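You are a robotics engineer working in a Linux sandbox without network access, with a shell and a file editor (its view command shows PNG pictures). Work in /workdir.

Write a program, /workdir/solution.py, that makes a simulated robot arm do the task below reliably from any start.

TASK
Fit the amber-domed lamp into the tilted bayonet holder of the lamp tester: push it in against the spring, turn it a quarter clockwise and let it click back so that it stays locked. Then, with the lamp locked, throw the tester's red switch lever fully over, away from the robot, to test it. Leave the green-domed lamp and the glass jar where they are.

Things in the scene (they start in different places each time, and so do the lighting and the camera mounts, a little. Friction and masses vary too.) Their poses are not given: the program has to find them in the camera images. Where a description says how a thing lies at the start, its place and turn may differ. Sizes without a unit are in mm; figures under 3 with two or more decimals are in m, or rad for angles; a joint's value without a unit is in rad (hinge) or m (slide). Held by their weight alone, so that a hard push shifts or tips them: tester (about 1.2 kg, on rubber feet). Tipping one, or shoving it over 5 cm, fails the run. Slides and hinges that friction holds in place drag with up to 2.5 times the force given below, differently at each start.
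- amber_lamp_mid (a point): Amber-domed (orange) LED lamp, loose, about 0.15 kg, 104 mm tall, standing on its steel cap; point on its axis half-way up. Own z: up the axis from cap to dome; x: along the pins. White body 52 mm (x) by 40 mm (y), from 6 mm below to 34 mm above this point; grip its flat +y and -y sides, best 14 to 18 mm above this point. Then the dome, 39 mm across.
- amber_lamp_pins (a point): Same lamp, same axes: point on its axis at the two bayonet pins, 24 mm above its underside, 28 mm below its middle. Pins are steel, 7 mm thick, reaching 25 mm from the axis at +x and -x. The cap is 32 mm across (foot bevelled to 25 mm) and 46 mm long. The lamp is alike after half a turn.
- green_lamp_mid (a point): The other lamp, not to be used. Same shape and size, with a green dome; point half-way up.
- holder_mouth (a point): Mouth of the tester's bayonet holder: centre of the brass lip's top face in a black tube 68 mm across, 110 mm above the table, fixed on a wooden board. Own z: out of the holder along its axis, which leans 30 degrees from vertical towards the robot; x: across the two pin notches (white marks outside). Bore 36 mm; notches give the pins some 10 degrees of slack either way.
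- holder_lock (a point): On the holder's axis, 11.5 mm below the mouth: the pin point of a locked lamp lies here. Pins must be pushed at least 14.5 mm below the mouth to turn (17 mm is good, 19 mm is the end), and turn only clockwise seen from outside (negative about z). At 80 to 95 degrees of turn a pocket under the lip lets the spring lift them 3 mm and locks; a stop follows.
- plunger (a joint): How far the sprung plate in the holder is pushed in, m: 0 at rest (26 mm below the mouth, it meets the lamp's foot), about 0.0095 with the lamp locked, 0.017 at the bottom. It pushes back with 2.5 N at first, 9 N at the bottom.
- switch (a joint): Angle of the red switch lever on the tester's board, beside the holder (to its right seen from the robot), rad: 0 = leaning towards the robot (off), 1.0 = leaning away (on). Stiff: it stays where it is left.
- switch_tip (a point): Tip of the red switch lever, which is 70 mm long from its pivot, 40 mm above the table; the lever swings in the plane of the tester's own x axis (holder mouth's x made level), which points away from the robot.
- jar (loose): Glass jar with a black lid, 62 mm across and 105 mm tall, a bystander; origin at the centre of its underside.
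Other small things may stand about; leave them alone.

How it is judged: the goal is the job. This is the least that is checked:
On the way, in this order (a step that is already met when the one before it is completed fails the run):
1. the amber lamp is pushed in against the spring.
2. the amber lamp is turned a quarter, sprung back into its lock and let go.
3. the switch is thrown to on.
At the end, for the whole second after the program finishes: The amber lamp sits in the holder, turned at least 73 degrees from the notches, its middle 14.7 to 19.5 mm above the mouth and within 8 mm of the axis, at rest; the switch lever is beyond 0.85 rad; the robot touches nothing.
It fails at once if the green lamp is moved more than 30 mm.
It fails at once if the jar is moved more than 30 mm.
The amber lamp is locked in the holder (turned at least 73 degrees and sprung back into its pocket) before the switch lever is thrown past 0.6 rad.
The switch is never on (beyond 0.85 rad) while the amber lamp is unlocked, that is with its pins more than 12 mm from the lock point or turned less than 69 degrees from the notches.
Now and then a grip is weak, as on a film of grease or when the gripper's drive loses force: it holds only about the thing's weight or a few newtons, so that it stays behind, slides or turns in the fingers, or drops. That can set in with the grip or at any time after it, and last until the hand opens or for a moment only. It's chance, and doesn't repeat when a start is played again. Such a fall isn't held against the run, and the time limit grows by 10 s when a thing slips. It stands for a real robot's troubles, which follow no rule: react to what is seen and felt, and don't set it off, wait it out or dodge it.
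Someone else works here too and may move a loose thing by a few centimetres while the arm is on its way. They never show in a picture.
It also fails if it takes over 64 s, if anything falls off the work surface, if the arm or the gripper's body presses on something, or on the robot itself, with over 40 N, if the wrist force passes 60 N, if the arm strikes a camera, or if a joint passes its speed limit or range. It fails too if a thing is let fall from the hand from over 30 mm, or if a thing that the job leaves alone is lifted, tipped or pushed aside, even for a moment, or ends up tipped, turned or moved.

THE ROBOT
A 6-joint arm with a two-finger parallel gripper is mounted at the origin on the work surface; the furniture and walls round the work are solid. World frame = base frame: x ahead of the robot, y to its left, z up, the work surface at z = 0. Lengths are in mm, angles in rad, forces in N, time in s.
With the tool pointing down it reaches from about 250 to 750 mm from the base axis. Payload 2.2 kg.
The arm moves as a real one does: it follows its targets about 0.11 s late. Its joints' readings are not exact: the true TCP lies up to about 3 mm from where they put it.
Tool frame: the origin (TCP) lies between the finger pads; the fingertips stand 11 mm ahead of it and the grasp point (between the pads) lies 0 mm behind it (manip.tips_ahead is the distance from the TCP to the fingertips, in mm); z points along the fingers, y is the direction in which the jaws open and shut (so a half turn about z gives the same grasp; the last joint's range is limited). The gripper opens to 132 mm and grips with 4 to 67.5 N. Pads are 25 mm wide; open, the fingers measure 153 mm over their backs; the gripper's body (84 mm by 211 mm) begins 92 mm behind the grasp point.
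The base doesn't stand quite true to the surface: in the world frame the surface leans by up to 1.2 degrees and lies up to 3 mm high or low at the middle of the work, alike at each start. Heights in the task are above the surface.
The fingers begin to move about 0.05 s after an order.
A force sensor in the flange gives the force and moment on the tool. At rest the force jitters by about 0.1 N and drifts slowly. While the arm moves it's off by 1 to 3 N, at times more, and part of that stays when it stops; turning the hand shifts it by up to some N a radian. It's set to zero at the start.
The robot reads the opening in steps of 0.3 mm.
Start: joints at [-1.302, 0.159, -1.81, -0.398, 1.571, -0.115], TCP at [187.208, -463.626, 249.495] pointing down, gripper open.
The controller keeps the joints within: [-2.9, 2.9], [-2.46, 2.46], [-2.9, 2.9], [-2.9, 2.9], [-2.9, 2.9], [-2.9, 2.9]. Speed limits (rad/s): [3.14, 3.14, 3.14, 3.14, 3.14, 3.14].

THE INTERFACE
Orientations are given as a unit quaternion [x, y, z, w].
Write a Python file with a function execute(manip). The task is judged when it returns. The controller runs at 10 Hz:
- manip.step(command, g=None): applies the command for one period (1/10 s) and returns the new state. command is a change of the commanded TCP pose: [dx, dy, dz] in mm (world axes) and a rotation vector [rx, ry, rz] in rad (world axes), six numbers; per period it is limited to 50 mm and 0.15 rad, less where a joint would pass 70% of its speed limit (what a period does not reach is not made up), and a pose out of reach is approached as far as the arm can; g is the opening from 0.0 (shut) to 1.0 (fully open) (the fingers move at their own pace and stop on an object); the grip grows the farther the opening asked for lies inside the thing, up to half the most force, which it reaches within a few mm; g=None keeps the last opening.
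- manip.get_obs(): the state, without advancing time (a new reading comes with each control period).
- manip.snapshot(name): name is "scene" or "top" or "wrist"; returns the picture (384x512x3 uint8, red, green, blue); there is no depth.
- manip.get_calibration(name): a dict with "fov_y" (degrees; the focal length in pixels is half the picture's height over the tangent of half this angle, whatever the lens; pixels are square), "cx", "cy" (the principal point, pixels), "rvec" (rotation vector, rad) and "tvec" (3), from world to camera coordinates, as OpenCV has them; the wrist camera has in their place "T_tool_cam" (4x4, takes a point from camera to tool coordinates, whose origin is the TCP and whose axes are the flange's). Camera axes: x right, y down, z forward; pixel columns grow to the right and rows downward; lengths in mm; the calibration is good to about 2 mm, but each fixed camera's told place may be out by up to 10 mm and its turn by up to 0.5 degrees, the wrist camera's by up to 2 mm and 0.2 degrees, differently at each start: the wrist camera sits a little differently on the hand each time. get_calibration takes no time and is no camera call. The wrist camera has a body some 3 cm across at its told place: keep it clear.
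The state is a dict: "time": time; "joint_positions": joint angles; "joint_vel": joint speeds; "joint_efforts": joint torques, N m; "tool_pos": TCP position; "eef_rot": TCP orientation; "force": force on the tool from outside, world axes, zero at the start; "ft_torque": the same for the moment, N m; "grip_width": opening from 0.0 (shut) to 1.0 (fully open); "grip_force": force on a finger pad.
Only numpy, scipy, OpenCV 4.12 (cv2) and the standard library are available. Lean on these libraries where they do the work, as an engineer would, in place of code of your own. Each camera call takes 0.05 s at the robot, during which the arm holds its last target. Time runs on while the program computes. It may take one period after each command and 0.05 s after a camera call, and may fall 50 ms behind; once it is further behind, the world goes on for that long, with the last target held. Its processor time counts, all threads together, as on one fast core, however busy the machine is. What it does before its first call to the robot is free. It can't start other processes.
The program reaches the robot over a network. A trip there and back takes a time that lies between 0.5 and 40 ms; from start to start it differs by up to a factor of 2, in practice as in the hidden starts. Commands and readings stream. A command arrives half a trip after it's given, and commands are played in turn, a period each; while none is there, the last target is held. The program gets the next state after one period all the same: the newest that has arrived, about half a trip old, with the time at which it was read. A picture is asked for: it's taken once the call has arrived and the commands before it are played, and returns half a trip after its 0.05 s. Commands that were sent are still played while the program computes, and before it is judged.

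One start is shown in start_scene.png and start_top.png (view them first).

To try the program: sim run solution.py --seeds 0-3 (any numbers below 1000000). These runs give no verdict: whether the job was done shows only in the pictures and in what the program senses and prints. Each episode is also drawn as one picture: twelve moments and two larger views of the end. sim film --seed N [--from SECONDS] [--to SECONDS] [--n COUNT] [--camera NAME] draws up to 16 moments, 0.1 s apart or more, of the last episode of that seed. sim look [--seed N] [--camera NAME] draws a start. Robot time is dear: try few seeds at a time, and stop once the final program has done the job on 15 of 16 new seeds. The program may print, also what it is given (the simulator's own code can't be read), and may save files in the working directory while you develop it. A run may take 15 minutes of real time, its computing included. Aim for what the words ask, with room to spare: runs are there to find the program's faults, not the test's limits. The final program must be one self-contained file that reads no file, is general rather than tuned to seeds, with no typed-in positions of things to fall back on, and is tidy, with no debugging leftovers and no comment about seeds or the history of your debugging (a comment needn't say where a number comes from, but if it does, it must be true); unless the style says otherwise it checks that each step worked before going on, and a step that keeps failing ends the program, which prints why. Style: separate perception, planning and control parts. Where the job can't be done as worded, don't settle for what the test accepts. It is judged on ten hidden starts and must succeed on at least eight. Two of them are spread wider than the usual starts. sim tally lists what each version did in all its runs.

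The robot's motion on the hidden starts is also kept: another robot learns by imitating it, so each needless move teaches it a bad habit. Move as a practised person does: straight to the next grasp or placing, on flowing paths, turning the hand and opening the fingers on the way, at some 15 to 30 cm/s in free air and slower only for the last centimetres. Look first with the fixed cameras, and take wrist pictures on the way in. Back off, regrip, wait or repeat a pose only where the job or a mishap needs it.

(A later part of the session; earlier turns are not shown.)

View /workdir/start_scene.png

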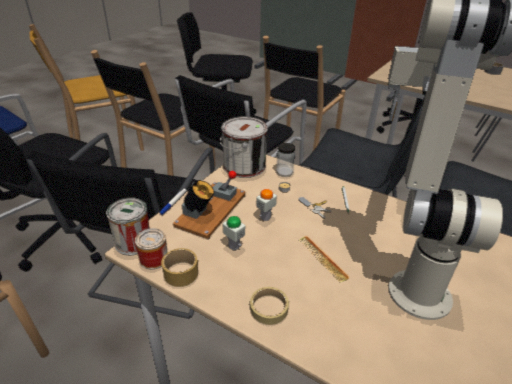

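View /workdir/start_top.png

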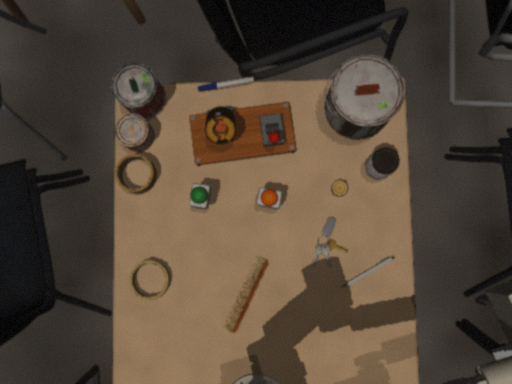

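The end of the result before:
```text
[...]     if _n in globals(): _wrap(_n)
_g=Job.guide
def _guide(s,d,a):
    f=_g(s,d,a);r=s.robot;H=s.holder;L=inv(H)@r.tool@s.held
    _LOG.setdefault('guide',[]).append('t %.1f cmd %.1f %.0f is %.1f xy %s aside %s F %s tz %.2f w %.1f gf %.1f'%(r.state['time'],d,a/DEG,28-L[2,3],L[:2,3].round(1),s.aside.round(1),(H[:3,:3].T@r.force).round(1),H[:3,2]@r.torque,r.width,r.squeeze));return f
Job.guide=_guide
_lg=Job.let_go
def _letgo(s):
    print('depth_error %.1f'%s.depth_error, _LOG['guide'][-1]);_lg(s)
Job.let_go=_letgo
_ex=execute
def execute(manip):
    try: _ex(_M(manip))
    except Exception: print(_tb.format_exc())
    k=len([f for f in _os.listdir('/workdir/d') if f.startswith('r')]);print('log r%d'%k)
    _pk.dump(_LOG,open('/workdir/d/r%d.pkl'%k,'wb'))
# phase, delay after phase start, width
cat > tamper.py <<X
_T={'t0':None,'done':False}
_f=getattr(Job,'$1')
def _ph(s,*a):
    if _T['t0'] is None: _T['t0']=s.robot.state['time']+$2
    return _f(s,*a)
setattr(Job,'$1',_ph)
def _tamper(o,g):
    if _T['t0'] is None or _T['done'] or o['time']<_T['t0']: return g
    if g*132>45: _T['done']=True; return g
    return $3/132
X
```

```bash
cd /workdir && grep -n "212" last.txt; awk '/seed 212/,/seed 213/' last.txt | head -90; sim film --seed 212 --from 6.5 --to 12.5 --n 16
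```

```text
picture: /workdir/pics/part_5_212.png
```

View /workdir/pics/part_5_212.png

```bash
cd /workdir && head -60 last.txt; sim tally; sim film --seed 212 --from 7 --to 25.4 --n 16 --camera wrist;  sim film --seed 212 --from 7 --to 25.4 --n 16 --camera top
```

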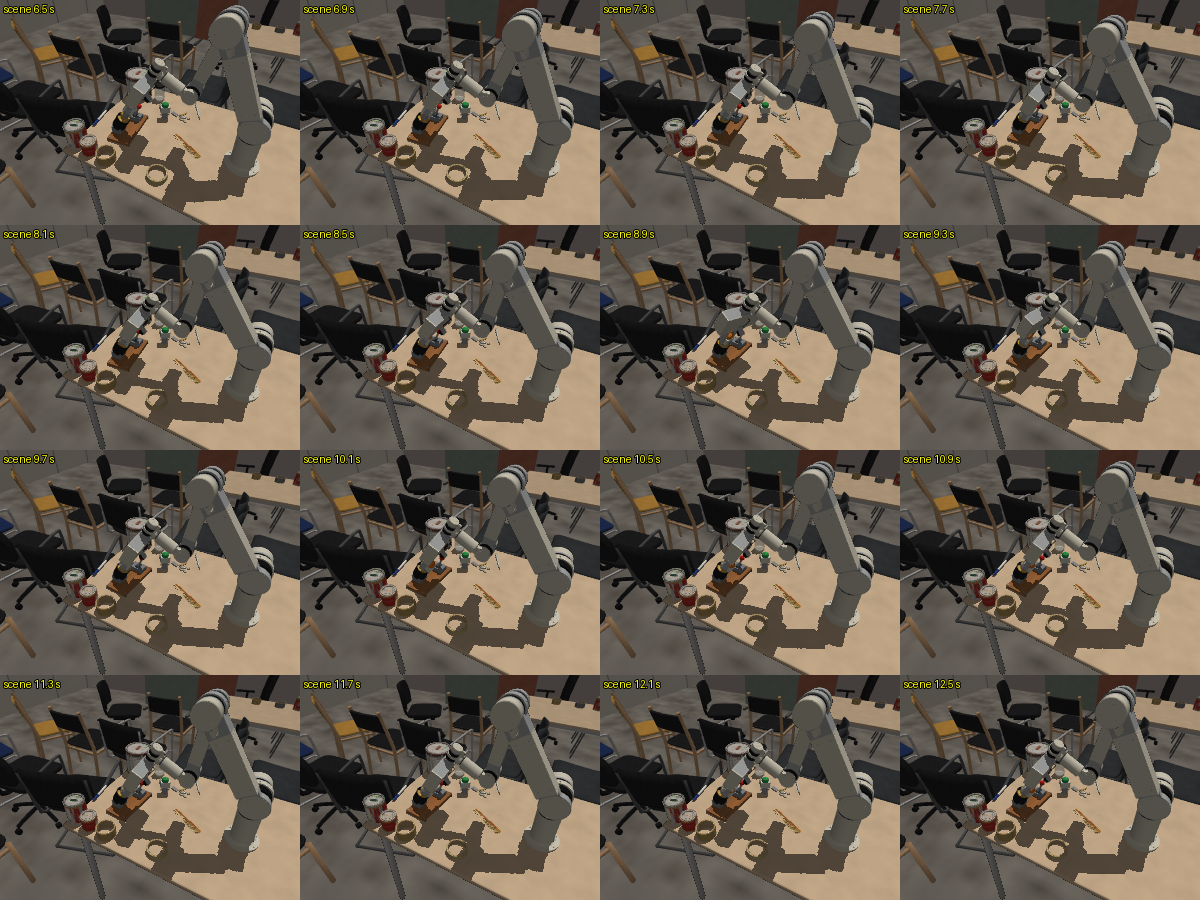

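```text
seed 101: ran (17.94 s, 0.05 s of it while the program computed)
  peaks (forces smoothed over 0.04 s; joint_speed as a share of its limit): {'wrist_N': 17.2, 'joint_speed': 0.53}
  printed:
    0.1 find_tester [552.7  95.1 110. ] [2.3 0.  0. ] (15 ms)
    1.9 track_tester None (3 ms)
    1.9 find_standing_lamp [ 4.252e+02 -4.000e-01  5.170e+01] [66.3  0.   0. ] (11 ms)
    2.6 track_tester [549.   94.7 109.9] [ 2.  -0.  -1.2] (3 ms)
    2.6 find_standing_lamp [426.   -1.9  53.3] [66.3  1.  -0.5] (11 ms)
    3.9 find_held_lamp [ 0.6 -0.1 -1.8] [0.2 0.4 0. ] (19 ms)
    6.0 find_held_lamp [ 0.5 -0.1 -1.7] [0.2 0.5 0. ] (19 ms)
    6.0 track_tester [549.7  95.1 110.7] [ 2.  -0.  -1.2] (3 ms)
    8.2 find_held_lamp [ 0.5 -0.1 -1.7] [0.3 0.6 0. ] (23 ms)
    9.6 s, fitting the lamp: the lamp jammed at 85 degrees
    9.8 find_held_lamp [ 0.5 -0.1 -1.8] [0.2 0.6 0. ] (18 ms)
    10.4 track_tester [551.2  95.8 111.6] [ 2.1 -0.  -1.2] (6 ms)
    10.4 find_seated_lamp [-0.7 -1.2 15.7] [-79.2  -0.2  -0.3] (15 ms)
    11.0 find_held_lamp [-0.5 -0.1 -2.6] [-0.  -0.4 -0. ] (19 ms)
    12.1 find_held_lamp [-0.5 -0.1 -2.6] [-0.  -0.4 -0. ] (23 ms)
    depth_error 2.0 t 12.5 cmd 19.5 88 is 20.4 xy [ 2.6 -0.3] aside [0. 0.] F [-0.7 -0.3  7.2] tz 0.05 w 39.8 gf 33.7
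    12.9 find_seated_lamp [ 1.3  0.3 15.8] [-86.8  -0.2   0.1] (19 ms)
    12.9 track_tester [551.5  95.9 112.8] [ 1.9  0.  -1.3] (3 ms)
    12.9 find_switch_angle 0.060000000000000026 (19 ms)
    16.6 track_tester [553.3  95.3 113. ] [ 2.4  0.  -1.3] (8 ms)
    16.6 find_switch_angle 1.0000000000000002 (15 ms)
    The lamp is locked and the switch is on.
    log r28
seed 101 drawn, picture: /workdir/pics/film_42_101.png
1 run
versions 1-9: 20 runs
version 10, dev.py: 1 runs, on seeds 14; peak wrist force 25 N, highest fall 107 mm, largest shift of a thing to be left alone 0 mm
version 11, dev.py: 1 runs, on seeds 15; peak wrist force 20 N, highest fall 0 mm, largest shift of a thing to be left alone 0 mm
version 12, dev.py: 1 runs, on seeds 16; peak wrist force 20 N, highest fall 44 mm, largest shift of a thing to be left alone 0 mm
version 13, dev.py: 2 runs, on seeds 18-19; peak wrist force 21 N, highest fall 80 mm, largest shift of a thing to be left alone 179 mm
version 14, dev.py: 4 runs, on seeds 20-23; peak wrist force 20 N, highest fall 95 mm, largest shift of a thing to be left alone 56 mm
version 15, dev.py: 1 runs, on seeds 20; peak wrist force 13 N, highest fall 107 mm, largest shift of a thing to be left alone 0 mm
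version 16, dev.py: 1 runs, on seeds 24; peak wrist force 68 N, highest fall 44 mm, largest shift of a thing to be left alone 0 mm
version 17, dev.py: 1 runs, on seeds 28; peak wrist force 17 N, highest fall 0 mm, largest shift of a thing to be left alone 0 mm
version 18, dev.py: 1 runs, on seeds 24; peak wrist force 18 N, highest fall 2 mm, largest shift of a thing to be left alone 0 mm
version 19, solution.py: 8 runs, on seeds 100-107; peak wrist force 21 N, highest fall 0 mm, largest shift of a thing to be left alone 0 mm
version 20, dev.py: 1 runs, on seeds 101; peak wrist force 17 N, highest fall 0 mm, largest shift of a thing to be left alone 0 mm
version 21, solution.py as it stands: 16 runs, on seeds 200-215; peak wrist force 60 N, highest fall 0 mm, largest shift of a thing to be left alone 0 mm
picture: /workdir/pics/part_6_212.png
picture: /workdir/pics/part_7_212.png
```

View /workdir/pics/part_6_212.png

View /workdir/pics/part_7_212.png

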